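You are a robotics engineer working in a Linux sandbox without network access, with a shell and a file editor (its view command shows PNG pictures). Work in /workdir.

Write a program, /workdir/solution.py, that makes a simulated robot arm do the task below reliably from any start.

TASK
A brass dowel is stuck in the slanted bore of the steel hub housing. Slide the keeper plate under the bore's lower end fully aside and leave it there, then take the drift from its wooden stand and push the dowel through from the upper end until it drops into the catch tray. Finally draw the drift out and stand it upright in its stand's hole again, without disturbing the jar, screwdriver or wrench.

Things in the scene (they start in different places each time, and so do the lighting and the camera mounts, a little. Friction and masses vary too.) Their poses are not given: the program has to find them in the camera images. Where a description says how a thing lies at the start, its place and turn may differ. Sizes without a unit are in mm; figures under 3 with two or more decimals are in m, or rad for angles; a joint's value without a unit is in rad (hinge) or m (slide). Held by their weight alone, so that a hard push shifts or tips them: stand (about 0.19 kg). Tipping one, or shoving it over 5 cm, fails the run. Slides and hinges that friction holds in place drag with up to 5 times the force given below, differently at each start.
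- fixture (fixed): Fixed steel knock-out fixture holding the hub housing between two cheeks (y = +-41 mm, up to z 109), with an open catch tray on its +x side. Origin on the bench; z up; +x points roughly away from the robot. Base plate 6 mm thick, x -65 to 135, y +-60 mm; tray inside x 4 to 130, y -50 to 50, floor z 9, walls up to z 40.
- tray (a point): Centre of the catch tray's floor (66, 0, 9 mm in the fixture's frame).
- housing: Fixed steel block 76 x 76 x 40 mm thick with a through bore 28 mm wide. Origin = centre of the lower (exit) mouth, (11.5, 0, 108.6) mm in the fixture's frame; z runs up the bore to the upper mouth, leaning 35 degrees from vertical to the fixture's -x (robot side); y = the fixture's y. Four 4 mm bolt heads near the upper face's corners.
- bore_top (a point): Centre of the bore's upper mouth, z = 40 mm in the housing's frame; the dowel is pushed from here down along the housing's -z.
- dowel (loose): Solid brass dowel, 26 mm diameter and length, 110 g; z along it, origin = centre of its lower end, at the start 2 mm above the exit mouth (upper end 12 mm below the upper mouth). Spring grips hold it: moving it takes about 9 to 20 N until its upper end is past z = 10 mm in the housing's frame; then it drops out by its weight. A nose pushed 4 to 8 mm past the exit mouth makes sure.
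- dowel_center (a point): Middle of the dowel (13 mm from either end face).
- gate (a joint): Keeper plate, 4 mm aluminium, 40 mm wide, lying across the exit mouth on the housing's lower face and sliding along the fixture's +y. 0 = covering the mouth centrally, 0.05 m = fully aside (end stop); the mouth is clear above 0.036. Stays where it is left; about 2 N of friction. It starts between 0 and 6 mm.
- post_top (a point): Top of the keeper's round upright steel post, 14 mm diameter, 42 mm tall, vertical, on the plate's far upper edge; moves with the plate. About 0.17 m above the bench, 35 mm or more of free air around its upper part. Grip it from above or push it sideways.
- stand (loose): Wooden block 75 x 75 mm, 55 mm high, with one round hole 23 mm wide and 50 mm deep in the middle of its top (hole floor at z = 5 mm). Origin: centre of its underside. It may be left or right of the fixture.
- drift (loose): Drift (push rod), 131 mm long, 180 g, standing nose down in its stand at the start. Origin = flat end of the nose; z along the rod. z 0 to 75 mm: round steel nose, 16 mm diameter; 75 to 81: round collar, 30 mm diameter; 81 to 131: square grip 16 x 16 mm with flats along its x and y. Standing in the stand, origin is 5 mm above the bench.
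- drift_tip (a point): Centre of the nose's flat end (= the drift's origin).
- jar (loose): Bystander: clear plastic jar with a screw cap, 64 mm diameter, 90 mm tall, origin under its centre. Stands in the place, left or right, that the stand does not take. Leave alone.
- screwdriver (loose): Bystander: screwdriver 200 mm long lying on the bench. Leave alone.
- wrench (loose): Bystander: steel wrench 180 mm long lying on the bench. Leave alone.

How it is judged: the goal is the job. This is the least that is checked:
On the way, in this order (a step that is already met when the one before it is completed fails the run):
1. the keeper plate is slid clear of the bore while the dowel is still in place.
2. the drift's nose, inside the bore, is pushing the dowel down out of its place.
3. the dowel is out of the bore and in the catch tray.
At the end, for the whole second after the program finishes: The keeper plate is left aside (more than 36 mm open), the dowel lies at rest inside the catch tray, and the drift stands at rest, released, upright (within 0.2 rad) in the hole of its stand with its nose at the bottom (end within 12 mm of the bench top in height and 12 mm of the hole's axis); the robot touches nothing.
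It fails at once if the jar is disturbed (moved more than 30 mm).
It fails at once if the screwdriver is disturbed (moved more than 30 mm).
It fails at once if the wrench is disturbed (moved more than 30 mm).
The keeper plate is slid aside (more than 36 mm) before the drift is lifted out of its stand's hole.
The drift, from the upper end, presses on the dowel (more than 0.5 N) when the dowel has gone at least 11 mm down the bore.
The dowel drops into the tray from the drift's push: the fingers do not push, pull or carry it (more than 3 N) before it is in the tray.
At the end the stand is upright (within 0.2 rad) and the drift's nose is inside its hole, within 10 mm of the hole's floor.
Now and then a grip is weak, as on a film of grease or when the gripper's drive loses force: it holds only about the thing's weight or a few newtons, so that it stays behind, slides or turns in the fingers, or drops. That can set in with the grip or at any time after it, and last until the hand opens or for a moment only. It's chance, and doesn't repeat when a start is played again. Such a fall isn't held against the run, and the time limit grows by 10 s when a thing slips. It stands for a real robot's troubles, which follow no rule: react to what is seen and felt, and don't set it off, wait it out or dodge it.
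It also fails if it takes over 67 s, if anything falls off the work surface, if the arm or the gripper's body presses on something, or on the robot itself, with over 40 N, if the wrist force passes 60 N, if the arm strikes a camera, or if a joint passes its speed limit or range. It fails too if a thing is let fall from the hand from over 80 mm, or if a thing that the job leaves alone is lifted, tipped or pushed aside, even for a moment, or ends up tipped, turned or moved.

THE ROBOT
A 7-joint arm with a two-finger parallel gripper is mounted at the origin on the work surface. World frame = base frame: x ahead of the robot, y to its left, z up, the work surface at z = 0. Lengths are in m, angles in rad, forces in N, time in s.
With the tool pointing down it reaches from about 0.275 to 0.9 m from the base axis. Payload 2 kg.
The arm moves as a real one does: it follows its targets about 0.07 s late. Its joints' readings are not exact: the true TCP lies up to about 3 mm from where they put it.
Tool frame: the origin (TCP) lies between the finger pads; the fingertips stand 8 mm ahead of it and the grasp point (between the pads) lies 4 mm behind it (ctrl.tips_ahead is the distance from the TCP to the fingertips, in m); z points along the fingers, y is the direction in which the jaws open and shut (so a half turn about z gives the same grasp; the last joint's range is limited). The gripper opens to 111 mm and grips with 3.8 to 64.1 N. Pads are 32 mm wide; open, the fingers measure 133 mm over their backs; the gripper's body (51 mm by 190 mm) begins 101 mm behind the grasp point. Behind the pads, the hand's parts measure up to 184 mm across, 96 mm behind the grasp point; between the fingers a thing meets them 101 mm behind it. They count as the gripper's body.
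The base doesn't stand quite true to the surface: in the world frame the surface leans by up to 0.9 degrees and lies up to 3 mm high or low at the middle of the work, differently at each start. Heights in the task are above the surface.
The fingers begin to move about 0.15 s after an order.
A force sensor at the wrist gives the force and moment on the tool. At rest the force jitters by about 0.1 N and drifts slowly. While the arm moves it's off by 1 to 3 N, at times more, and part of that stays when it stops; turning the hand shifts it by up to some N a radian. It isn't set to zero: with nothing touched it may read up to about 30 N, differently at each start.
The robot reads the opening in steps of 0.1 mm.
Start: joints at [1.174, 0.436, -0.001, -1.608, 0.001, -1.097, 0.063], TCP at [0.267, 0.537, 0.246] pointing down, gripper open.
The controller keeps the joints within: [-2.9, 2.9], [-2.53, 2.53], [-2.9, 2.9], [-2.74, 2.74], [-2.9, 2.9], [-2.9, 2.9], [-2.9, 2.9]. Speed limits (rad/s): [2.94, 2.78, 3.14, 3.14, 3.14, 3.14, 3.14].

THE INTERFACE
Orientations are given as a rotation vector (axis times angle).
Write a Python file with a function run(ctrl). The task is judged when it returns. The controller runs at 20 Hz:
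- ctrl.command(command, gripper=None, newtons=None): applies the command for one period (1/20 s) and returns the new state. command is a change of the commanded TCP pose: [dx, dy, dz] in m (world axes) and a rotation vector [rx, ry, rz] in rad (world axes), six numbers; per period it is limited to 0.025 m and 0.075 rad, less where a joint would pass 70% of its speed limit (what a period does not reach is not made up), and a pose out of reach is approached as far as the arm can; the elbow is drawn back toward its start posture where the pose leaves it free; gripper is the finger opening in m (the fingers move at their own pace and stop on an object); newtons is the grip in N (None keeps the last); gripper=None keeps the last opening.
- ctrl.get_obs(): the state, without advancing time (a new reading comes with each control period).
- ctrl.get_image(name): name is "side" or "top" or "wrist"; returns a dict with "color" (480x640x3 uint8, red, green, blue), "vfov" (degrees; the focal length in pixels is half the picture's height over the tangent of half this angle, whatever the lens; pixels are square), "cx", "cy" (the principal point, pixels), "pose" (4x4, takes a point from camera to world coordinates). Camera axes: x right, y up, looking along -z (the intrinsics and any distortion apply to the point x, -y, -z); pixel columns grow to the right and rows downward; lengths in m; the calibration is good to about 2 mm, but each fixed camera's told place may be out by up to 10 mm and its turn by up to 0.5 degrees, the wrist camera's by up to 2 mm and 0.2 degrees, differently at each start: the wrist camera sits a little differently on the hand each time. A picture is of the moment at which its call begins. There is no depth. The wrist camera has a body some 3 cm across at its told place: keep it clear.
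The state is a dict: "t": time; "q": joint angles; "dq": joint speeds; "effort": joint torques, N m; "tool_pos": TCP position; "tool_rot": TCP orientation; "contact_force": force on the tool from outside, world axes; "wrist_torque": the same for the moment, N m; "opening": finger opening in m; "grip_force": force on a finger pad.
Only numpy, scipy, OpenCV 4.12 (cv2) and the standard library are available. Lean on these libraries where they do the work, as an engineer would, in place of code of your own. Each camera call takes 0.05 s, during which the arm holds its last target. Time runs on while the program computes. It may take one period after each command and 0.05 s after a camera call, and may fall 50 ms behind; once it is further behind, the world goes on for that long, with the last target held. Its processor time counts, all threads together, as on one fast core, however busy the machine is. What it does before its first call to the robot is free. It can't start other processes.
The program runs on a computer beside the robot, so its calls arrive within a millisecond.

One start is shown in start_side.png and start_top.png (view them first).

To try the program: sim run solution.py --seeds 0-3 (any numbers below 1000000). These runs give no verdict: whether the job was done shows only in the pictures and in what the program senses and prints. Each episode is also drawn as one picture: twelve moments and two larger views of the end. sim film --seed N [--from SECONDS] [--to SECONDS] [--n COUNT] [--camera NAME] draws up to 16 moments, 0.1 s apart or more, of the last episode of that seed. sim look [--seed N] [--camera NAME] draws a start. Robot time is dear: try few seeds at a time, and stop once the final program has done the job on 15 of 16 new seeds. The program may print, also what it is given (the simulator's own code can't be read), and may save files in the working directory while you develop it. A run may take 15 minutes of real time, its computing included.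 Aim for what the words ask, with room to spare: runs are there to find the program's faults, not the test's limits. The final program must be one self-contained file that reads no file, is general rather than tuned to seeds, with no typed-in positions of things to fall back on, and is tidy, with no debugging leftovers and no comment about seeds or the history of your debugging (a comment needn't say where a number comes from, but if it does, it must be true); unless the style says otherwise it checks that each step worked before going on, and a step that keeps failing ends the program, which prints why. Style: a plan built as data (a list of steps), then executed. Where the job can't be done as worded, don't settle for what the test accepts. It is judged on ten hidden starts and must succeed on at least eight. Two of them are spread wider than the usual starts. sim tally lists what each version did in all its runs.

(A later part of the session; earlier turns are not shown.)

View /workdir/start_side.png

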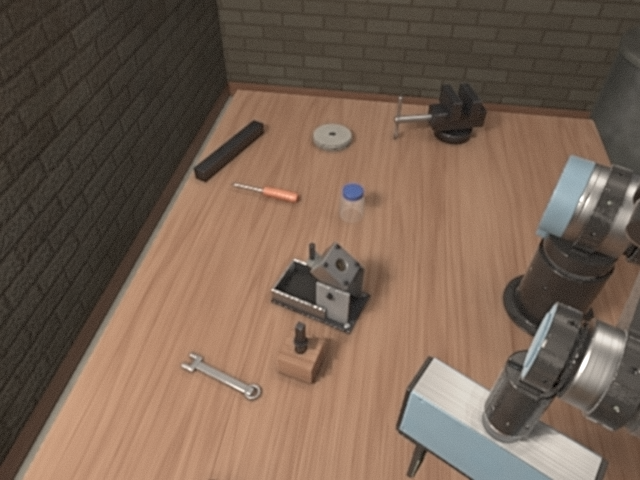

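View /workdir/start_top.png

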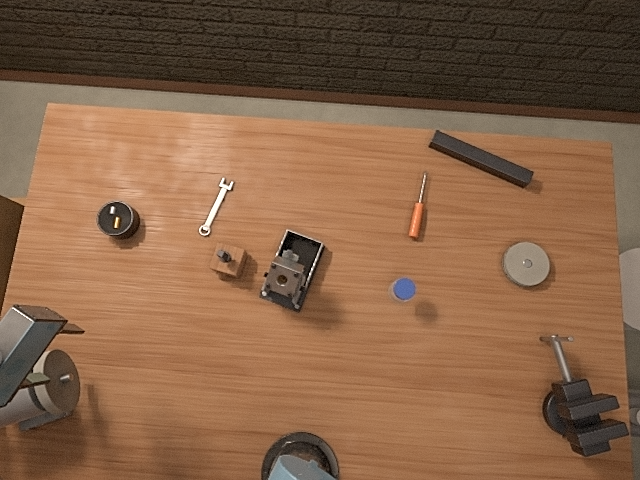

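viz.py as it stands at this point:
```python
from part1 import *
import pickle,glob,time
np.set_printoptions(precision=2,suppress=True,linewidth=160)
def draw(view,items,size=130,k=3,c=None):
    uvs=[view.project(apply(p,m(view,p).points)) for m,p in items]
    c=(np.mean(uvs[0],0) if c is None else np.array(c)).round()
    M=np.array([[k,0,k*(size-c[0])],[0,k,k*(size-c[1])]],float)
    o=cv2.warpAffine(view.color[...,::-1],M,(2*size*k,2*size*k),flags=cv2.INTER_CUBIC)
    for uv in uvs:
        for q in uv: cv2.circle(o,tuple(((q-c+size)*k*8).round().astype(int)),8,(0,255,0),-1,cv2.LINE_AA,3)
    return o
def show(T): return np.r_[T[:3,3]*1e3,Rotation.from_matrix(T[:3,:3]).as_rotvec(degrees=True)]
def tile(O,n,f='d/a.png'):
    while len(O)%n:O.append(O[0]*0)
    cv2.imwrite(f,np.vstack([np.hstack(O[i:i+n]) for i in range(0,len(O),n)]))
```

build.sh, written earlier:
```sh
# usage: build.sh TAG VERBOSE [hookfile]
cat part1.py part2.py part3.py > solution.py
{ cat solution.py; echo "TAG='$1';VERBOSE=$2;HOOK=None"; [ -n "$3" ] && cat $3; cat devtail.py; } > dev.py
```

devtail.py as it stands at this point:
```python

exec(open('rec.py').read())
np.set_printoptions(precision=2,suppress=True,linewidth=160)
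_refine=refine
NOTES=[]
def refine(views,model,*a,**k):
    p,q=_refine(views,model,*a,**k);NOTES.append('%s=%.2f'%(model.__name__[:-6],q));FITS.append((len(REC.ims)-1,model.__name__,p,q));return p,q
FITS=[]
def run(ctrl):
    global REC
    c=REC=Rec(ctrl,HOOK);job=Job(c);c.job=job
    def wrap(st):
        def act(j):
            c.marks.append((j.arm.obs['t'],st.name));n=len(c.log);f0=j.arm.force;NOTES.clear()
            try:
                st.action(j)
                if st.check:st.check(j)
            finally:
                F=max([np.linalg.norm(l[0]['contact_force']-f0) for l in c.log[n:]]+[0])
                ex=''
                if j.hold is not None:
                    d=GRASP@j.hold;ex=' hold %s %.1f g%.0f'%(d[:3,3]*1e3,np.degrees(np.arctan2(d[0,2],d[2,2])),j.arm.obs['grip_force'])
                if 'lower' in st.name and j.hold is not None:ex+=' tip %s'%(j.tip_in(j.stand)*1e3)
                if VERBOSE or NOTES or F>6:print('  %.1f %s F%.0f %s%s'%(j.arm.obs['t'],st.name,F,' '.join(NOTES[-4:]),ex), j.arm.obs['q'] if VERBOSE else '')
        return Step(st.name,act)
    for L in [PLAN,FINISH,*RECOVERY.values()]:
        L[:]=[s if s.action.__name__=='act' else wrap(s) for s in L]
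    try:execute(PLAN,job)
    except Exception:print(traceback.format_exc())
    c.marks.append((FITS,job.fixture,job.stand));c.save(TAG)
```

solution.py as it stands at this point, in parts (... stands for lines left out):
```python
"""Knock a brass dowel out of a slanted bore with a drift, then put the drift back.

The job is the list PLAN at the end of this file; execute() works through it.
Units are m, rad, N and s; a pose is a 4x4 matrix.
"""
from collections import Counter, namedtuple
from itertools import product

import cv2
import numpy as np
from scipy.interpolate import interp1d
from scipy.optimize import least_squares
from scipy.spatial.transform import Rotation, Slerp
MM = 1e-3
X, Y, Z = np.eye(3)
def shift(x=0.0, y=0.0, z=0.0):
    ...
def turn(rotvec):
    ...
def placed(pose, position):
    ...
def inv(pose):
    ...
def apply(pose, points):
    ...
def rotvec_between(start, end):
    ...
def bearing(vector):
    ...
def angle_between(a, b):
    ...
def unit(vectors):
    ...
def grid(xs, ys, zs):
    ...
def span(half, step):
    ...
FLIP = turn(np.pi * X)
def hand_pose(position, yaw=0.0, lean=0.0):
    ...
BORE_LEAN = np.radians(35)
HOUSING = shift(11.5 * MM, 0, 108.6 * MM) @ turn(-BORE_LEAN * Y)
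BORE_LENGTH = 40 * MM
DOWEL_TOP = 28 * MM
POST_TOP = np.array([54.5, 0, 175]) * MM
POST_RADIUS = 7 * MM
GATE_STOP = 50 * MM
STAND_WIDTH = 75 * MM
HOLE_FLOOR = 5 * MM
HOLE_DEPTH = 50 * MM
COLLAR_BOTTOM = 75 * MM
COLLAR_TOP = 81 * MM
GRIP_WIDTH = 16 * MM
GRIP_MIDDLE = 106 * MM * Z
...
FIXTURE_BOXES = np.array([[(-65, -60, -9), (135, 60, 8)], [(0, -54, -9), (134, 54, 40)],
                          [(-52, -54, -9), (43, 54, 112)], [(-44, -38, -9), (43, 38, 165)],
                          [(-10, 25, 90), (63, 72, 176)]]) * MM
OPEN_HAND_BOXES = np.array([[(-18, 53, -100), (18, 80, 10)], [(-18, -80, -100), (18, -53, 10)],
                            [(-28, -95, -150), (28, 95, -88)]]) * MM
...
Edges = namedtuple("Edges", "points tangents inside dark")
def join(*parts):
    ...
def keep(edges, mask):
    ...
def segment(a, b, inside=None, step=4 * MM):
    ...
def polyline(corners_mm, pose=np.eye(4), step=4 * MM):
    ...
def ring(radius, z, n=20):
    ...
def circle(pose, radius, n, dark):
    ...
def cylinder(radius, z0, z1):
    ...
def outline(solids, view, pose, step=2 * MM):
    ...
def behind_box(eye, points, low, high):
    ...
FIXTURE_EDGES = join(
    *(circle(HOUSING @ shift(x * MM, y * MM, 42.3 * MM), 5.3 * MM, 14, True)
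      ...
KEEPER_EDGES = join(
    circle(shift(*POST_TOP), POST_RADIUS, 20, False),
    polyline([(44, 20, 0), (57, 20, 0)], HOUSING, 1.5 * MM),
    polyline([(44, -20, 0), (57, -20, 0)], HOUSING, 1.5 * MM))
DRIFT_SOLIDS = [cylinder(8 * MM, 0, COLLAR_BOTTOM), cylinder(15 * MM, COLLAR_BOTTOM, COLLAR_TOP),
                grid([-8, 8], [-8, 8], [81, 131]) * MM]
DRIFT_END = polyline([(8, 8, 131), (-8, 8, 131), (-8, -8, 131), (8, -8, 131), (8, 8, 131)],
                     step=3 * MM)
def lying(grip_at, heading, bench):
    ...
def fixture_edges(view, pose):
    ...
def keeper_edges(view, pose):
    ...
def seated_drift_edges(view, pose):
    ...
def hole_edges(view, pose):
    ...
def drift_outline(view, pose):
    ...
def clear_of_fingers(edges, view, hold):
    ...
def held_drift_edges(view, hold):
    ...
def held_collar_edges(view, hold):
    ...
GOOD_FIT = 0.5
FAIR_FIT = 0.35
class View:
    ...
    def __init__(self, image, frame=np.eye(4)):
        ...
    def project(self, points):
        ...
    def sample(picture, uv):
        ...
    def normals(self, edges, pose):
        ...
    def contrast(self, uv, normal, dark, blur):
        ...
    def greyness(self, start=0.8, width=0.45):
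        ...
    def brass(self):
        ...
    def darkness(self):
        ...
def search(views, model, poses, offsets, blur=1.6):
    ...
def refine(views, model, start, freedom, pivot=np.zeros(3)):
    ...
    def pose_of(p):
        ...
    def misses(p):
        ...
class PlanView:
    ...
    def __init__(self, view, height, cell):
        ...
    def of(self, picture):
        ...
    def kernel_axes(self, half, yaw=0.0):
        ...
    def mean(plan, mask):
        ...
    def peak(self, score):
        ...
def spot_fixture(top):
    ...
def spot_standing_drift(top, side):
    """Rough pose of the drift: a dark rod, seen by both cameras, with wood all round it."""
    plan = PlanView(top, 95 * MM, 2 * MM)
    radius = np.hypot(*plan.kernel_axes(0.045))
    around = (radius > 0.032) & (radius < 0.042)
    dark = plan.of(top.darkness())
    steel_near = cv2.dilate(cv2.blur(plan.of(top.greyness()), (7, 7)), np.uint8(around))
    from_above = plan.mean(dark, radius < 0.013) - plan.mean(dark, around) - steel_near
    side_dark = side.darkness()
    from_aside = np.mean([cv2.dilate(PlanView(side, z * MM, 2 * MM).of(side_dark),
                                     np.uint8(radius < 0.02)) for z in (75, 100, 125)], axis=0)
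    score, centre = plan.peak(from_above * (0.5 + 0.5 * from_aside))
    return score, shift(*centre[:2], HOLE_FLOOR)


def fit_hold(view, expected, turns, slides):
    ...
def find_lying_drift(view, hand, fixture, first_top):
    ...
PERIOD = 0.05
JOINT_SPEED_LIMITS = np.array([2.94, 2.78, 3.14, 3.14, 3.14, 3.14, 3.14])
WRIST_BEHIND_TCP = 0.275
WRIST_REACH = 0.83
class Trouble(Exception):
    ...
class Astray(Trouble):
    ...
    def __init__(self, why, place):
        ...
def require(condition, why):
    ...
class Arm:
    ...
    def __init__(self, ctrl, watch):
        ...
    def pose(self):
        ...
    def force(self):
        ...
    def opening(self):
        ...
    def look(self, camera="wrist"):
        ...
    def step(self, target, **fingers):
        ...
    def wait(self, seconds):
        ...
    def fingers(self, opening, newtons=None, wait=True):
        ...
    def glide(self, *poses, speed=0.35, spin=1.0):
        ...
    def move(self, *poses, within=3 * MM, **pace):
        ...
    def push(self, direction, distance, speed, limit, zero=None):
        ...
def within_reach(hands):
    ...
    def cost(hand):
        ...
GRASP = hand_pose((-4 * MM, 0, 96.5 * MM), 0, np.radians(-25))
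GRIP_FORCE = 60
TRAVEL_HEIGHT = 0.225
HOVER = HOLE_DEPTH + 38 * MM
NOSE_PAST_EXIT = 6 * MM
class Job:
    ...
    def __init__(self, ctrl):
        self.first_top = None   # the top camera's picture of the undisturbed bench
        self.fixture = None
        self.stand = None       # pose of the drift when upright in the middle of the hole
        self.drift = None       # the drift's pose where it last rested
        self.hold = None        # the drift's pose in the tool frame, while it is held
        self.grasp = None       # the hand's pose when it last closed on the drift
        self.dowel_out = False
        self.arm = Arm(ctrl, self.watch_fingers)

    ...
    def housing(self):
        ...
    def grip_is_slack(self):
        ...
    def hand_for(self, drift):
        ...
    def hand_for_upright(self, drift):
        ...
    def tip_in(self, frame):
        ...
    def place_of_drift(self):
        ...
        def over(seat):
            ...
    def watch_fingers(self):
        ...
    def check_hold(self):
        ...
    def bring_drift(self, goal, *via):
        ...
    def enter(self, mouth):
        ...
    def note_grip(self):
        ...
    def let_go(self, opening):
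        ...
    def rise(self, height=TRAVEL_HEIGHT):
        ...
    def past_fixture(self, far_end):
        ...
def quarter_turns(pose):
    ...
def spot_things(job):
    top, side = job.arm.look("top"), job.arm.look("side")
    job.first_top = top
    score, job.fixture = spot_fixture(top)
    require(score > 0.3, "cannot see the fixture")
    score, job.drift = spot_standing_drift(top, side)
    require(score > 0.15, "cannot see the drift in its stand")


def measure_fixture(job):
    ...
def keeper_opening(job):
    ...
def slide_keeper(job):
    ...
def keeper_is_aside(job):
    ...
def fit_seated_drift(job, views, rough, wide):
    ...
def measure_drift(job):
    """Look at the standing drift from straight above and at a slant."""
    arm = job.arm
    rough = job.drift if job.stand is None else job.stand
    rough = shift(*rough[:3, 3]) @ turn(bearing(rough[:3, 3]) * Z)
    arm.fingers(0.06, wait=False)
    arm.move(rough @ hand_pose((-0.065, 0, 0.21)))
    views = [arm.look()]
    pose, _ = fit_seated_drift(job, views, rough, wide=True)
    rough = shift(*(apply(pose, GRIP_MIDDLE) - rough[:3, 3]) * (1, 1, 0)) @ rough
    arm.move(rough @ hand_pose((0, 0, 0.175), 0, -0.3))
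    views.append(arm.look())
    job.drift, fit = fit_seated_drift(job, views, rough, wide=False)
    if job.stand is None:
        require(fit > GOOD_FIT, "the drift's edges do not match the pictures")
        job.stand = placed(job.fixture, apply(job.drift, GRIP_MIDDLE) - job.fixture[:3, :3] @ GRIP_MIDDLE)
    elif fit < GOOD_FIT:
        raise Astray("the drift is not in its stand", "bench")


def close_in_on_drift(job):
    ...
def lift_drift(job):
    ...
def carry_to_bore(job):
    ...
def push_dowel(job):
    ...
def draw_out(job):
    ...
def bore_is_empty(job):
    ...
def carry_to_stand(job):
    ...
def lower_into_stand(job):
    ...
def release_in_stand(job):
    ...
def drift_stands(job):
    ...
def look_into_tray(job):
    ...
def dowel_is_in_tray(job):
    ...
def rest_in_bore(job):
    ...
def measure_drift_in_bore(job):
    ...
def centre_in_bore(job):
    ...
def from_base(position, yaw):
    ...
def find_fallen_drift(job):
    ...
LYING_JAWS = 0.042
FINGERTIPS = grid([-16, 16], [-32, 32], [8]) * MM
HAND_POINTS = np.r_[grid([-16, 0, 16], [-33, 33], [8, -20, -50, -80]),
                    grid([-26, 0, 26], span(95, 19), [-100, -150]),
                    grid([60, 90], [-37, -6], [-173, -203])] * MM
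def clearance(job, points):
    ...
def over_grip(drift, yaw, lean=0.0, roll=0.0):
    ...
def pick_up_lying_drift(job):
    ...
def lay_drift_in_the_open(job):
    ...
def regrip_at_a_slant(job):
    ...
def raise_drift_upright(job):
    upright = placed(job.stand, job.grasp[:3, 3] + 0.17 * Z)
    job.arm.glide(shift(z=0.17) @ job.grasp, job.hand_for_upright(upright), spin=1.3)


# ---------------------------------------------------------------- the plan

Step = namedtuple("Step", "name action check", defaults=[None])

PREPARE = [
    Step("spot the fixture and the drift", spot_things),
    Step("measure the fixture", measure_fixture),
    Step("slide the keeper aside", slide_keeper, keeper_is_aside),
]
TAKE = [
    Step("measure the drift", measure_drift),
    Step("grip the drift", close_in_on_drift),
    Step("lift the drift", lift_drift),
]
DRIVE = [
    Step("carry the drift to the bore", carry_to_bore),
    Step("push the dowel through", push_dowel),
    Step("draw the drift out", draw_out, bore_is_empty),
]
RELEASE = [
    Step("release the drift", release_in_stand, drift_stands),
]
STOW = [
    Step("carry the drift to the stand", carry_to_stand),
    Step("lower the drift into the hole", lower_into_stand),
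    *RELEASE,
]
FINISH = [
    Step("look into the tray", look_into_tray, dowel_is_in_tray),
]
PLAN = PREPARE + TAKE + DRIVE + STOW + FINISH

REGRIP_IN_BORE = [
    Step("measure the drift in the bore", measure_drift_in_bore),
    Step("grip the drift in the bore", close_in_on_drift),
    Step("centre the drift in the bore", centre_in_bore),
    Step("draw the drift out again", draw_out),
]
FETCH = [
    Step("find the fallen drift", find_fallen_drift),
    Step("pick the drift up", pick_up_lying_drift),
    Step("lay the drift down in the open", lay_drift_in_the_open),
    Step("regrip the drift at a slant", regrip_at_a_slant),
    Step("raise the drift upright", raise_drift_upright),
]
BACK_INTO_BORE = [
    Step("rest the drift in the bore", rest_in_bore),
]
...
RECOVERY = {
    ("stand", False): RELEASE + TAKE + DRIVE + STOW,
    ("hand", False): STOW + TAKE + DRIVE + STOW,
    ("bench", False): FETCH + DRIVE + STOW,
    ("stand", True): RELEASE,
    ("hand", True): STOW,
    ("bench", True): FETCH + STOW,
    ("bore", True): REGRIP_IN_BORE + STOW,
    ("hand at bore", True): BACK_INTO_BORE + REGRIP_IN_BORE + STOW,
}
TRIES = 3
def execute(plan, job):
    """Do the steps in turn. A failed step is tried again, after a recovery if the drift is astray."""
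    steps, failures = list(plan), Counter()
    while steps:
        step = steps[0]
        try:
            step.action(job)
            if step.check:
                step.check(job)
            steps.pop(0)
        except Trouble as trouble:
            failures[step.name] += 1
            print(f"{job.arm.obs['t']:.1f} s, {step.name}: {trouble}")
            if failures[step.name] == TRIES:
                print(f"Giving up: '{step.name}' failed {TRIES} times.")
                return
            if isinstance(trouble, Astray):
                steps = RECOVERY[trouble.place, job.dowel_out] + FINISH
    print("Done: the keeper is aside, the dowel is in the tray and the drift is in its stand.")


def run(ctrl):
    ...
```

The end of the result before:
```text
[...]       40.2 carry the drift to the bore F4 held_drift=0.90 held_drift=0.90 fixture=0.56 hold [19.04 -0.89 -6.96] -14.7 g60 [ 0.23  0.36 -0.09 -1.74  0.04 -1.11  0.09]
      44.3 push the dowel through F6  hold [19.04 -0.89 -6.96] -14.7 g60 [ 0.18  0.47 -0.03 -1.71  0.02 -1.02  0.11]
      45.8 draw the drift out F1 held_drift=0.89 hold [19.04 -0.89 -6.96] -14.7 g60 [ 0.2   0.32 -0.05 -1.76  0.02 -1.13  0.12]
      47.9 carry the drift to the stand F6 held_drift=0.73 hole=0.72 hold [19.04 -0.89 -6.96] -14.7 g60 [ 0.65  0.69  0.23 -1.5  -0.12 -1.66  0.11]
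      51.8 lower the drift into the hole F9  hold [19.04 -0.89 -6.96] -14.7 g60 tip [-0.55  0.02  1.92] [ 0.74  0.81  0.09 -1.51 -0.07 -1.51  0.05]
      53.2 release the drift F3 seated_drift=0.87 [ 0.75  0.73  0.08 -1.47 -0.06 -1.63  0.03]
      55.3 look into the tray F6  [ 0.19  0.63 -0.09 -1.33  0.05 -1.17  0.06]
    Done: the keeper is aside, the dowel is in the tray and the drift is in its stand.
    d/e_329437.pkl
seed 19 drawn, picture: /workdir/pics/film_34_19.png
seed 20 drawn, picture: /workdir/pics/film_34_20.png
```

```bash
cd /workdir; cat > t10.py <<'E'
from viz import *
import solution as S
seen=set();G={}
pk=S.PlanView.peak
def peak(self,sc):G['sc']=sc;G['pl']=self;return pk(self,sc)
S.PlanView.peak=peak
def rep(n,top,side):
    s,d=S.spot_standing_drift(top,side);sc=G['sc'].copy();k=np.unravel_index(sc.argmax(),sc.shape);cv2.circle(sc,(int(k[1]),int(k[0])),22,-1,-1);s2,p=pk(G['pl'],sc)
    print(n,round(s,2),d[:2,3],round(s2,2),p[:2])
for f in sorted(glob.glob('d/[a-e]_*.pkl')+glob.glob('d/p[23]_*.pkl')):
    key=f.split('_')[1]
    if key in seen:continue
    seen.add(key);D=pickle.load(open(f,'rb'));rep(key,S.View(D['ims'][0]),S.View(D['ims'][1]))
for f in glob.glob('d/p1_*'):
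    D=pickle.load(open(f,'rb'));rep(f,S.View(D['top']),S.View(D['side']))
E
python3 t10.py
```

```text
335539.pkl 0.88 [ 0.6  -0.32] 0.2 [ 0.55 -0.29]
343438.pkl 0.6 [ 0.38 -0.33] 0.15 [0.43 0.19]
351530.pkl 0.43 [ 0.39 -0.26] 0.07 [ 0.68 -0.3 ]
371964.pkl 0.85 [0.54 0.2 ] 0.19 [0.49 0.18]
361643.pkl 0.74 [ 0.39 -0.33] 0.15 [0.45 0.22]
370228.pkl 0.59 [ 0.39 -0.34] 0.04 [ 0.6  -0.26]
377091.pkl 0.57 [ 0.47 -0.33] 0.09 [0.32 0.58]
328647.pkl 0.82 [ 0.51 -0.15] 0.16 [ 0.65 -0.25]
329437.pkl 0.65 [0.37 0.29] 0.25 [0.33 0.25]
339483.pkl 0.42 [ 0.42 -0.26] 0.03 [ 0.63 -0.27]
354522.pkl 0.69 [ 0.54 -0.15] 0.1 [0.42 0.22]
357861.pkl 0.65 [ 0.37 -0.36] 0.09 [0.41 0.18]
346003.pkl 0.93 [0.42 0.21] 0.32 [0.42 0.15]
368548.pkl 0.67 [ 0.53 -0.27] 0.13 [ 0.67 -0.23]
348462.pkl 0.77 [0.49 0.33] 0.39 [0.45 0.29]
348880.pkl 0.38 [ 0.42 -0.24] 0.07 [ 0.61 -0.31]
349169.pkl 0.78 [0.36 0.39] 0.12 [0.3  0.57]
d/p1_35537.pkl 0.82 [ 0.47 -0.29] 0.13 [ 0.43 -0.25]
d/p1_33770.pkl 0.71 [0.49 0.37] 0.31 [0.45 0.32]
d/p1_35022.pkl 0.9 [0.51 0.2 ] 0.22 [0.53 0.15]
d/p1_34565.pkl 0.79 [0.6  0.34] 0.38 [0.55 0.3 ]
```

```bash
cd /workdir; python3 - <<'E'
s=open('part1.py').read()
s=s.replace('"""Rough pose of the drift: a dark rod, seen by both cameras, with wood all round it."""','"""Likely poses of the drift, best first: a dark rod in both pictures, with wood round it."""')
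s=s.replace('''    score, centre = plan.peak(from_above * (0.5 + 0.5 * from_aside))
    return score, shift(*centre[:2], HOLE_FLOOR)
''','''    scores, guesses = from_above * (0.5 + 0.5 * from_aside), []
    while len(guesses) < 3 and scores.max() > 0.12:
        _, centre = plan.peak(scores)
        guesses.append(shift(*centre[:2], HOLE_FLOOR))
        scores[np.linalg.norm(plan.points - centre, axis=-1) < 0.04] = 0
    return guesses
''').replace("import Counter, namedtuple","import Counter, deque, namedtuple")
open('part1.py','w').write(s)
t=open('part3.py').read()
t=t.replace('''    score, job.drift = spot_standing_drift(top, side)
    require(score > 0.15, "cannot''','''    job.drift_guesses = deque(spot_standing_drift(top, side))
    require(job.drift_guesses, "cannot''')
t=t.replace("rough = job.drift if job.stand is None else job.stand","rough = job.drift_guesses[0] if job.stand is None else job.stand")
t=t.replace('''        require(fit > GOOD_FIT, "the drift's edges do not match the pictures")
        job.stand = placed(job.fixture, apply(job.drift, GRIP_MIDDLE) - job.fixture[:3, :3] @ GRIP_MIDDLE)
''','''        job.drift_guesses.rotate(-1)
        require(fit > GOOD_FIT, "the drift's edges do not match the pictures")
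        job.stand = placed(job.fixture, apply(job.drift, GRIP_MIDDLE)) @ shift(*-GRIP_MIDDLE)
''')
t=t.replace("        self.fixture = None\n","        self.drift_guesses = None\n        self.fixture = None\n")
t=t.replace('Step = namedtuple("Step", "name action check", defaults=[None])','''# An action or its check raises Trouble when the step has not worked. A step with a `latest`
# time is left out when it could no longer end within the time limit.
Step = namedtuple("Step", "name action check latest", defaults=[None, np.inf])''')
t=t.replace("look_into_tray, dowel_is_in_tray)","look_into_tray, dowel_is_in_tray, latest=61)")
t=t.replace('''        step = steps[0]
        try:''','''        step = steps[0]
        if job.arm.obs["t"] > step.latest:
            print(f"No time left to {step.name}.")
            steps.pop(0)
            continue
        try:''').replace('print("Done: the keeper is aside, the dowel is in the tray and the drift is in its stand.")','print("Done.")')
open('part3.py','w').write(t)
E
sed -i 's/return Step(st.name,act)/return Step(st.name,act,None,st.latest)/' devtail.py; sh build.sh f 0; awk 'length>100{print FILENAME": "FNR}' solution.py; sed -n '/^# -* the job/,$p' solution.py
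```

```text
solution.py: 680
solution.py: 687
solution.py: 689
solution.py: 720
solution.py: 1152
# ---------------------------------------------------------------- the job

# The hand grips the drift at a slant. That keeps it nearly upright at the bore, well away
# from the wrist's singularity, and shows the nose to the wrist camera. The fingertips sit
# just above the collar, which takes the push if the pads do not.
GRASP = hand_pose((-4 * MM, 0, 96.5 * MM), 0, np.radians(-25))
GRIP_FORCE = 60
TRAVEL_HEIGHT = 0.225
HOVER = HOLE_DEPTH + 38 * MM
NOSE_PAST_EXIT = 6 * MM


class Job:
    """What is known about the scene."""

    def __init__(self, ctrl):
        self.first_top = None   # the top camera's picture of the undisturbed bench
        self.drift_guesses = None
        self.fixture = None
        self.stand = None       # pose of the drift when upright in the middle of the hole
        self.drift = None       # the drift's pose where it last rested
        self.hold = None        # the drift's pose in the tool frame, while it is held
        self.grasp = None       # the hand's pose when it last closed on the drift
        self.dowel_out = False
        self.arm = Arm(ctrl, self.watch_fingers)

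    @property
    def housing(self):
        return self.fixture @ HOUSING

    @property
    def grip_is_slack(self):
        return self.arm.obs["grip_force"] < GRIP_FORCE / 3

    def hand_for(self, drift):
        return drift @ inv(self.hold)

    def hand_for_upright(self, drift):
        """As hand_for, with the drift turned about its axis to suit the arm."""
        return within_reach([self.hand_for(drift @ turn(a * Z)) for a in span(np.pi, np.pi / 12)])

    def tip_in(self, frame):
        return (inv(frame) @ self.arm.pose @ self.hold)[:3, 3]

    def place_of_drift(self):
        """Where the drift ends up when it is free at its last known pose."""
        def over(seat):
            return np.linalg.norm(apply(inv(seat), self.drift[:3, 3])[:2]) < 12 * MM
        if over(self.stand):
            return "stand"
        return "bore" if self.dowel_out and over(self.housing) else "bench"

    def watch_fingers(self):
        if self.hold is not None and self.arm.opening < GRIP_WIDTH - 5 * MM:
            self.drift, self.hold = self.arm.pose @ self.hold, None
            raise Astray("the drift slid out of the fingers", self.place_of_drift())

    def check_hold(self):
        """Measure the drift in the hand. Returns the picture and whether the drift had moved."""
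        view = self.arm.look()
        from_hand = View(view.image, self.arm.pose)
        hold, fit = fit_hold(from_hand, self.hold, np.radians(span(30, 1.5)),
                             np.arange(-30, 42, 0.8) * MM)
        require(fit > FAIR_FIT, "cannot make out the drift in the hand")
        # The collar shows more sharply than the tip, so a move of the tip alone must be larger.
        collars = from_hand.project(np.array([apply(h, COLLAR_TOP * Z) for h in (hold, self.hold)]))
        tolerance = 2 * MM if np.linalg.norm(collars[0] - collars[1]) > 1.5 else 6 * MM
        moved = np.linalg.norm(hold[:3, 3] - self.hold[:3, 3]) > tolerance
        if moved:
            self.hold = hold
        return view, moved

    def bring_drift(self, goal, *via):
        """Bring the held drift to the goal, following any slip in the hand; returns a picture."""
        for _ in range(3):
            self.arm.move(*map(self.hand_for, (*via, goal)))
            view, moved = self.check_hold()
            if not moved:
                break
            via = ()
        return view

    def enter(self, mouth):
        """Feel the nose 5 mm into a hole; mouth is the drift's pose with its tip at the rim."""
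        arm, up = self.arm, mouth[:3, 2]
        across = unit(np.cross(arm.target[:3, 1], up))
        for aside in np.array([0, 0, 4, -4]) * MM:
            arm.move(self.hand_for(shift(*across * aside + up * 7 * MM) @ mouth), speed=0.1, within=MM)
            if arm.push(-up, 12 * MM, 0.015, 5):
                return
            touched_at = self.tip_in(mouth)[2]
            arm.move(shift(*up * 10 * MM) @ arm.target, speed=0.1)
            view, moved = self.check_hold()
            if not moved:
                # A picture leaves the tip's place along the line of sight unsure; the touch fixes it.
                sight = unit((arm.pose @ self.hold)[:3, 3] - view.eye)
                self.hold = shift(*sight @ arm.pose[:3, :3] * -touched_at / (sight @ up)) @ self.hold
        raise Astray("the nose keeps landing beside the hole", "hand")

    def note_grip(self):
        """Check that the fingers have closed on the drift, and note just where it sits."""
        place = self.place_of_drift()
        if not GRIP_WIDTH - 2 * MM < self.arm.opening < 1.5 * GRIP_WIDTH:
            raise Astray("the fingers did not close on the drift's grip", place)
        view = View(self.arm.look().image, self.arm.pose)
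        hold = inv(self.arm.pose) @ self.drift
        # The jaws square the drift up and centre it.
        axis = unit(hold[:3, 2] * (1, 0, 1))
        square = np.eye(4)
        square[:3, :3] = np.c_[np.cross(-Y, axis), -Y, axis]
        hold = shift(*apply(hold, GRIP_MIDDLE) * (1, 0, 1)) @ square @ shift(*-GRIP_MIDDLE)
        if place == "bench":
            offsets = grid([0], span(3 * MM, 0.5 * MM), span(12 * MM, 0.5 * MM)) @ hold[:3, :3].T
            seen = search([view], held_drift_edges, [hold], offsets, blur=1.0)
            seen, fit = refine([view], held_drift_edges, seen, (0, MM, MM, 0, 0, 0))
        else:
            seen, fit = refine([view], held_collar_edges, hold, (0.3 * MM, MM, 0, 0, 0, 0))
        self.grasp = self.arm.target
        self.hold = seen if fit > FAIR_FIT else hold

    def let_go(self, opening):
        if self.hold is not None:
            self.drift, self.hold = self.arm.pose @ self.hold, None
        self.arm.fingers(opening)

    def rise(self, height=TRAVEL_HEIGHT):
        """The hand's pose straight above where it is, clear of everything on the bench."""
        return shift(z=max(0, self.fixture[2, 3] + height - self.arm.target[2, 3])) @ self.arm.target

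    def past_fixture(self, far_end):
        """A pose of the drift on the way between the bore and far_end, above the keeper's post."""
        mouth = apply(self.housing, 0.075 * Z)
        away = (far_end[:3, 3] - mouth) * (1, 1, 0)
        position = mouth + min(0.11, np.linalg.norm(away) / 2) * unit(away) + 0.02 * Z
        return placed(self.fixture @ turn(-BORE_LEAN / 2 * Y), position)


def quarter_turns(pose):
    return [pose @ turn(k * np.pi / 2 * Z) for k in range(4)]


def spot_things(job):
    top, side = job.arm.look("top"), job.arm.look("side")
    job.first_top = top
    score, job.fixture = spot_fixture(top)
    require(score > 0.3, "cannot see the fixture")
    job.drift_guesses = deque(spot_standing_drift(top, side))
    require(job.drift_guesses, "cannot see the drift in its stand")


def measure_fixture(job):
    arm, pose = job.arm, job.fixture
    arm.move(pose @ hand_pose((-0.03, 0, 0.235), 0, 0.2))
    views = [arm.look()]
    pose = search(views, fixture_edges, [pose @ turn(a * Z) for a in span(0.08, 0.04)],
                  grid(span(0.034, 2 * MM), span(0.034, 2 * MM), [0]))
    arm.move(pose @ hand_pose((0.04, 0, 0.22)))
    views.append(arm.look())
    pose = search(views, fixture_edges, [pose @ turn(a * Z) for a in span(0.025, 0.025)],
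                  grid(span(8 * MM, 2 * MM), span(4 * MM, 2 * MM), span(12 * MM, 2 * MM)))
    pose, fit = refine(views, fixture_edges, pose, (0.01, 0.01, 0.01, 0.004, 0.004, 0.05))
    require(fit > GOOD_FIT, "the fixture's edges do not match the pictures")
    job.fixture = pose


def keeper_opening(job):
    view, along = job.arm.look(), job.fixture[:3, 1]
    pose = search([view], keeper_edges, [job.fixture],
                  np.arange(-3, 54, 0.5)[:, None] * MM * along, blur=1.0)
    return (pose[:3, 3] - job.fixture[:3, 3]) @ along


def slide_keeper(job):
    """Lower the open jaws round the post and push it along until the end stop is felt."""
    arm, along, jaws = job.arm, job.fixture[:3, 1], 0.04
    start = keeper_opening(job)
    arm.fingers(jaws, 40, wait=False)
    around_post = job.fixture @ shift(y=start) @ hand_pose(POST_TOP - 12 * MM * Z)
    arm.move(shift(z=0.04) @ around_post, around_post, speed=0.15)
    to_stop = GATE_STOP - start + jaws / 2 - POST_RADIUS
    if arm.push(along, to_stop - 5 * MM, 0.05, 22):
        arm.push(along, 20 * MM, 0.015, 7)
    clear = shift(*-along * 8 * MM) @ arm.target
    arm.move(clear, shift(z=0.025) @ clear, job.fixture @ hand_pose((0.03, 0.04, 0.22)), speed=0.15)


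def keeper_is_aside(job):
    opening = keeper_opening(job)
    require(opening > GATE_STOP - 4 * MM, f"the keeper is open by only {opening / MM:.0f} mm")


def fit_seated_drift(job, views, rough, wide):
    """The drift's pose in the stand or the bore. With one view, its depth is taken as known."""
    reach, cell = (0.036, 2 * MM) if wide else (5 * MM, MM)
    depths = [0] if len(views) == 1 else span(10 * MM, 2 * MM)
    offsets = grid(span(reach, cell), span(reach, cell), depths) @ rough[:3, :3].T
    rolls = [rough @ turn(a * Z) for a in np.radians(np.arange(0, 90, 11.25))]
    pose = search(views, seated_drift_edges, rolls, offsets)
    depth = 0 if len(views) == 1 else 5 * MM
    return refine(views, seated_drift_edges, pose, (5 * MM, 5 * MM, depth, 0.02, 0.02, 0.3),
                  GRIP_MIDDLE)


def measure_drift(job):
    """Look at the standing drift from straight above and at a slant."""
    arm = job.arm
    rough = job.drift_guesses[0] if job.stand is None else job.stand
    rough = shift(*rough[:3, 3]) @ turn(bearing(rough[:3, 3]) * Z)
    arm.fingers(0.06, wait=False)
    arm.move(rough @ hand_pose((-0.065, 0, 0.21)))
    views = [arm.look()]
    pose, _ = fit_seated_drift(job, views, rough, wide=True)
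    rough = shift(*(apply(pose, GRIP_MIDDLE) - rough[:3, 3]) * (1, 1, 0)) @ rough
    arm.move(rough @ hand_pose((0, 0, 0.175), 0, -0.3))
    views.append(arm.look())
    job.drift, fit = fit_seated_drift(job, views, rough, wide=False)
    if job.stand is None:
        job.drift_guesses.rotate(-1)
        require(fit > GOOD_FIT, "the drift's edges do not match the pictures")
        job.stand = placed(job.fixture, apply(job.drift, GRIP_MIDDLE)) @ shift(*-GRIP_MIDDLE)
    elif fit < GOOD_FIT:
        raise Astray("the drift is not in its stand", "bench")


def close_in_on_drift(job):
    """Slide the open jaws down the drift's grip to just above the collar, and grip."""
    arm, up = job.arm, job.drift[:3, 2]
    grasp = within_reach([pose @ GRASP for pose in quarter_turns(job.drift)])
    arm.move(shift(*up * 0.06) @ grasp, shift(*up * 0.012) @ grasp, speed=0.15, within=1.5 * MM)
    arm.push(-up, 0.012, 0.02, 6)
    arm.wait(0.1)
    arm.fingers(0, GRIP_FORCE)
    if arm.opening > 1.5 * GRIP_WIDTH:      # caught the collar
        arm.fingers(0.04)
        arm.move(shift(*up * 5 * MM) @ arm.target)
        job.drift = job.drift @ shift(z=4 * MM)
        arm.fingers(0, GRIP_FORCE)
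    job.note_grip()


def lift_drift(job):
    before = job.hold
    job.arm.move(shift(*job.stand[:3, 2] * HOVER) @ job.grasp, speed=0.15)
    job.check_hold()
    slid = before[:3, 2] @ (before[:3, 3] - job.hold[:3, 3])
    if slid > 4 * MM or job.grip_is_slack:
        raise Astray("the grip is weak", "hand")


def carry_to_bore(job):
    """Line the nose up 16 mm above the bore, and measure the housing again from there."""
    arm = job.arm
    via = [job.housing @ shift(z=0.075)]
    if np.linalg.norm(job.tip_in(job.housing)[:2]) > 0.03:
        via.insert(0, job.past_fixture(arm.target @ job.hold))
    arm.move(*map(job.hand_for, via))
    job.check_hold()
    if angle_between(-Z, job.hold[:3, 2]) < np.radians(14):
        raise Astray("the drift has turned in the fingers", "hand")
    view = job.bring_drift(job.housing @ shift(z=BORE_LENGTH + 16 * MM))
    pose, fit = refine([view], fixture_edges, job.fixture, (MM, MM, 0.3 * MM, 0, 0, 0))
    if fit > GOOD_FIT:
        job.fixture = pose


def push_dowel(job):
    arm, down = job.arm, -job.housing[:3, 2]
    job.enter(job.housing @ shift(z=BORE_LENGTH))
    zero = arm.force
    # Go far enough even if the drift slides back until its collar meets the fingertips.
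    fingertips = apply(inv(job.hold), grid([-16, 16], [0], [8]) * MM)
    play = fingertips[:, 2].min() - COLLAR_TOP
    end = -NOSE_PAST_EXIT - np.clip(play - 5 * MM, 0, 18 * MM)
    through = any(arm.push(down, job.tip_in(job.housing)[2] - end, speed, limit, zero)
                  for speed, limit in ((0.02, 22), (0.005, 40)))
    arm.wait(0.15)
    job.dowel_out = bool(through or job.tip_in(job.housing)[2] < 0)
    if not job.dowel_out:
        draw_out(job)
        raise Trouble("the dowel does not give way")


def draw_out(job):
    arm, up = job.arm, job.housing[:3, 2]
    way = 0.075 - job.tip_in(job.housing)[2]
    require(arm.push(up, way, 0.07, 20), "the drift is caught in the bore")
    arm.wait(0.2)


def bore_is_empty(job):
    before = job.hold
    view, _ = job.check_hold()
    face = np.concatenate([ring(r * MM, DOWEL_TOP) for r in (5, 7, 9, 11)])
    if view.sample(view.brass(), view.project(apply(job.housing, face))[None]).mean() > 0.35:
        job.dowel_out = False
        raise Astray("the dowel is still in the bore", "hand")
    pushed_back = before[:3, 2] @ (job.hold[:3, 3] - before[:3, 3]) > 2 * MM
    if pushed_back or job.grip_is_slack:
        raise Astray("the grip gave way during the push", "hand at bore")


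def carry_to_stand(job):
    """Hold the drift upright above the hole, and find the hole again."""
    arm, via = job.arm, []
    if np.linalg.norm(job.tip_in(job.housing)[:2]) < 0.03:
        via = [job.past_fixture(job.stand)]
    above = job.hand_for_upright(job.stand @ shift(z=HOVER)) @ job.hold
    view = job.bring_drift(above, *via)
    pose = search([view], hole_edges, [job.stand], grid(span(0.025, MM), span(0.025, MM), [0]))
    pose, fit = refine([view], hole_edges, pose, (2 * MM, 2 * MM, 0, 0, 0, 0))
    require(fit > FAIR_FIT, "cannot see the stand's hole")
    job.stand = placed(above, pose[:3, 3])


def lower_into_stand(job):
    arm, down = job.arm, -job.stand[:3, 2]
    job.enter(job.stand @ shift(z=HOLE_DEPTH))
    zero = arm.force
    if arm.push(down, HOLE_DEPTH - 11 * MM, 0.03, 5, zero):
        arm.push(down, 14 * MM, 0.01, 5, zero)
    if job.tip_in(job.stand)[2] > HOLE_DEPTH / 2:
        arm.move(job.hand_for(job.stand @ shift(z=HOVER)), speed=0.1)
        raise Astray("the nose did not go down the hole", "hand")


def release_in_stand(job):
    job.let_go(0.06)
    job.arm.move(shift(z=max(0, job.stand[2, 3] + 0.18 - job.arm.target[2, 3])) @ job.arm.target,
                 speed=0.2)


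def drift_stands(job):
    job.drift, fit = fit_seated_drift(job, [job.arm.look()], job.stand, wide=True)
    off = apply(inv(job.stand) @ job.drift, GRIP_MIDDLE) - GRIP_MIDDLE
    if fit < GOOD_FIT or np.linalg.norm(off) > 18 * MM:
        raise Astray("the drift is not standing in the hole", "bench")


def look_into_tray(job):
    job.arm.fingers(0.11, wait=False)
    job.arm.move(job.rise(), job.fixture @ hand_pose((0.1, 0, 0.23)), speed=0.4)


def dowel_is_in_tray(job):
    view = job.arm.look()
    inside = apply(job.fixture, grid(np.arange(4, 131, 2), span(50, 2), [25]) * MM)
    seen = view.sample(view.brass(), view.project(inside)[None]).sum() * (2 * MM) ** 2
    require(seen > 40 * MM ** 2, "cannot see the dowel in the tray")


# ---------------------------------------------------------------- getting the drift back

def rest_in_bore(job):
    """Put the drift into the empty bore, nearly up to its collar, where it can be let go."""
    arm = job.arm
    job.enter(job.housing @ shift(z=BORE_LENGTH))
    arm.push(-job.housing[:3, 2], COLLAR_BOTTOM - 13 * MM, 0.03, 8)
    if job.tip_in(job.housing)[2] > -20 * MM:
        draw_out(job)
        raise Astray("the drift did not go back into the bore", "hand")


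def measure_drift_in_bore(job):
    """Let go of the drift, which settles on its collar and the bore's low side."""
    arm = job.arm
    job.let_go(0.045)
    rest = job.housing @ shift(-6 * MM, 0, BORE_LENGTH - COLLAR_BOTTOM)
    arm.move(rest @ shift(z=0.075) @ GRASP, speed=0.15)
    job.drift, fit = fit_seated_drift(job, [arm.look()], rest, wide=False)
    if fit < GOOD_FIT:
        raise Astray("the drift is not in the bore", "bench")


def centre_in_bore(job):
    arm = job.arm
    off = job.tip_in(job.housing) * (1, 1, 0)
    arm.move(shift(*job.housing[:3, :3] @ (3 * MM * Z - off)) @ arm.target, speed=0.04)


def from_base(position, yaw):
    """A yaw as seen from the arm: 0 faces away from the base."""
    return (yaw - bearing(position) + np.pi) % (2 * np.pi) - np.pi


def find_fallen_drift(job):
    """Search the bench from above, then look closely until the drift has stopped rolling."""
    arm = job.arm
    job.let_go(0.11)
    fell_at = shift(*job.drift[:2, 3]) @ turn(bearing(job.drift[:3, 3]) * Z)
    for x, y in ((0, 0), (-0.13, 0), (0.1, 0), (-0.05, 0.12), (-0.05, -0.12)):
        arm.move(job.rise(), fell_at @ hand_pose((x, y, 0.33)))
        pose = find_lying_drift(arm.look(), arm.pose, job.fixture, job.first_top)
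        if pose is not None:
            break
    else:
        raise Trouble("cannot find the drift lying on the bench")
    for _ in range(6):
        centre = apply(pose, COLLAR_TOP * Z)
        arm.move(shift(*centre) @ turn(bearing(centre) * Z) @ hand_pose((-0.03, 0, TRAVEL_HEIGHT)))
        pose = find_lying_drift(arm.look(), arm.pose, job.fixture, job.first_top)
        require(pose is not None, "lost sight of the fallen drift")
        if np.linalg.norm(apply(pose, COLLAR_TOP * Z) - centre) < 6 * MM:
            job.drift = pose
            return
    raise Trouble("the drift keeps rolling")


LYING_JAWS = 0.042
FINGERTIPS = grid([-16, 16], [-32, 32], [8]) * MM
HAND_POINTS = np.r_[grid([-16, 0, 16], [-33, 33], [8, -20, -50, -80]),
                    grid([-26, 0, 26], span(95, 19), [-100, -150]),
                    grid([60, 90], [-37, -6], [-173, -203])] * MM


def clearance(job, points):
    """Least distance from the points to the fixture and to the stand, taken as round."""
    local = apply(inv(job.fixture), points)[:, None]
    to_fixture = local - np.clip(local, FIXTURE_BOXES[:, 0], FIXTURE_BOXES[:, 1])
    local = apply(inv(job.stand), points)
    to_stand = np.maximum(np.linalg.norm(local[:, :2], axis=1) - STAND_WIDTH / 2,
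                          local[:, 2] - HOLE_DEPTH)
    return min(np.linalg.norm(to_fixture, axis=-1).min(), to_stand.min())


def over_grip(drift, yaw, lean=0.0, roll=0.0):
    """The hand with its pads either side of the lying drift's grip."""
    centre = apply(drift, GRIP_MIDDLE + 2 * MM * Z) + 5 * MM * abs(np.sin(lean)) * Z
    return shift(*centre) @ turn(yaw * Z) @ turn(roll * X) @ hand_pose((0, 0, 0), 0, lean)


def pick_up_lying_drift(job):
    """Grip it from above, the camera toward its nose, tilting away from anything close by."""
    arm, centre, heading = job.arm, apply(job.drift, GRIP_MIDDLE), bearing(-job.drift[:3, 2])
    yaw = bearing(centre) + np.clip(from_base(centre, heading), -2.65, 2.65)
    options = []
    for lean, roll in product(span(0.25, 0.25), span(0.45, 0.15)):
        hand = over_grip(job.drift, yaw, lean, roll)
        room = min(clearance(job, apply(hand @ shift(z=-back), HAND_POINTS))
                   for back in (-0.008, 0.015, 0.04, 0.07, 0.1))
        options.append((min(room, 8 * MM) - 8 * MM * (abs(lean) + abs(roll)), room, hand))
    _, room, hand = max(options, key=lambda option: option[0])
    require(room > MM, "the drift lies too close to the fixture or the stand for the hand")
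    arm.fingers(LYING_JAWS, wait=False)
    arm.move(hand @ shift(z=-0.2), spin=1.3)
    standoff = 0.004 if room > 0.02 else 0.055
    arm.move(hand @ shift(z=-standoff), speed=0.25)
    # Touch the bench with the fingertips: that gives the height at which the drift lies.
    if arm.push(hand[:3, 2], standoff + 3 * MM, 0.02, 6):
        arm.push(hand[:3, 2], 0.02, 0.007, 4)
    bench = apply(arm.pose, FINGERTIPS)[:, 2].min()
    if bench > job.fixture[2, 3] + 9 * MM:
        arm.move(hand @ shift(z=-0.2))
        raise Astray("the fingers landed on something", "bench")
    job.drift = lying(centre, heading, bench)
    arm.move(arm.target @ shift(z=-5 * MM), speed=0.1)
    arm.fingers(0, GRIP_FORCE)
    job.note_grip()


def lay_drift_in_the_open(job):
    """Put it down crosswise on free bench, with room for the hand to lean along it."""
    arm, bench, side = job.arm, job.fixture[2, 3], np.sign(job.stand[1, 3])
    spots = []
    for radius, angle in product(np.arange(0.33, 0.46, 0.03), side * np.arange(0.3, 0.95, 0.08)):
        centre = radius * np.array([np.cos(angle), np.sin(angle), 0])
        pose = lying(centre, angle - side * np.pi / 2, bench)
        hands = job.hand_for(pose), over_grip(pose, bearing(-pose[:3, 2]), np.pi / 4)
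        points = np.concatenate([apply(hand, HAND_POINTS) for hand in hands]
                                + [apply(pose, solid) for solid in DRIFT_SOLIDS])
        spots.append((min(clearance(job, points), 0.035)
                      - 0.02 * np.linalg.norm(centre - job.drift[:3, 3]), pose))
    pose = max(spots, key=lambda spot: spot[0])[1]
    start, end = arm.target @ shift(z=-0.19), job.hand_for(shift(z=0.19) @ pose)
    yaws = [from_base(hand[:3, 3], bearing(hand[:3, 0])) for hand in (start, end)]
    middle = (start[:3, 3] + end[:3, 3]) / 2
    arm.move(start, hand_pose(middle, bearing(middle) + np.mean(yaws)), end,
             job.hand_for(shift(z=0.01) @ pose), spin=1.3)
    arm.push(-Z, 0.02, 0.01, 4)


def regrip_at_a_slant(job):
    """Swing the hand round the lying drift's grip, so that it can stand the drift upright."""
    arm = job.arm
    job.let_go(0.03)
    arm.move(over_grip(job.drift, bearing(-job.drift[:3, 2]), np.pi / 4))
    arm.fingers(0, GRIP_FORCE)
    job.note_grip()


def raise_drift_upright(job):
    upright = placed(job.stand, job.grasp[:3, 3] + 0.17 * Z)
    job.arm.glide(shift(z=0.17) @ job.grasp, job.hand_for_upright(upright), spin=1.3)


# ---------------------------------------------------------------- the plan

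# An action or its check raises Trouble when the step has not worked. A step with a `latest`
# time is left out when it could no longer end within the time limit.
Step = namedtuple("Step", "name action check latest", defaults=[None, np.inf])

PREPARE = [
    Step("spot the fixture and the drift", spot_things),
    Step("measure the fixture", measure_fixture),
    Step("slide the keeper aside", slide_keeper, keeper_is_aside),
]
TAKE = [
    Step("measure the drift", measure_drift),
    Step("grip the drift", close_in_on_drift),
    Step("lift the drift", lift_drift),
]
DRIVE = [
    Step("carry the drift to the bore", carry_to_bore),
    Step("push the dowel through", push_dowel),
    Step("draw the drift out", draw_out, bore_is_empty),
]
RELEASE = [
    Step("release the drift", release_in_stand, drift_stands),
]
STOW = [
    Step("carry the drift to the stand", carry_to_stand),
    Step("lower the drift into the hole", lower_into_stand),
    *RELEASE,
]
FINISH = [
    Step("look into the tray", look_into_tray, dowel_is_in_tray, latest=61),
]
PLAN = PREPARE + TAKE + DRIVE + STOW + FINISH

REGRIP_IN_BORE = [
    Step("measure the drift in the bore", measure_drift_in_bore),
    Step("grip the drift in the bore", close_in_on_drift),
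    Step("centre the drift in the bore", centre_in_bore),
    Step("draw the drift out again", draw_out),
]
FETCH = [
    Step("find the fallen drift", find_fallen_drift),
    Step("pick the drift up", pick_up_lying_drift),
    Step("lay the drift down in the open", lay_drift_in_the_open),
    Step("regrip the drift at a slant", regrip_at_a_slant),
    Step("raise the drift upright", raise_drift_upright),
]
BACK_INTO_BORE = [
    Step("rest the drift in the bore", rest_in_bore),
]
# What is left to do before FINISH, by where the drift is and whether the dowel is out.
RECOVERY = {
    ("stand", False): RELEASE + TAKE + DRIVE + STOW,
    ("hand", False): STOW + TAKE + DRIVE + STOW,
    ("bench", False): FETCH + DRIVE + STOW,
    ("stand", True): RELEASE,
    ("hand", True): STOW,
    ("bench", True): FETCH + STOW,
    ("bore", True): REGRIP_IN_BORE + STOW,
    ("hand at bore", True): BACK_INTO_BORE + REGRIP_IN_BORE + STOW,
}
TRIES = 3


def execute(plan, job):
    """Do the steps in turn. A failed step is tried again, after a recovery if the drift is astray."""
    steps, failures = list(plan), Counter()
    while steps:
        step = steps[0]
        if job.arm.obs["t"] > step.latest:
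            print(f"No time left to {step.name}.")
            steps.pop(0)
            continue
        try:
            step.action(job)
            if step.check:
                step.check(job)
            steps.pop(0)
        except Trouble as trouble:
            failures[step.name] += 1
            print(f"{job.arm.obs['t']:.1f} s, {step.name}: {trouble}")
            if failures[step.name] == TRIES:
                print(f"Giving up: '{step.name}' failed {TRIES} times.")
                return
            if isinstance(trouble, Astray):
                steps = RECOVERY[trouble.place, job.dowel_out] + FINISH
    print("Done.")


def run(ctrl):
    execute(PLAN, Job(ctrl))
```

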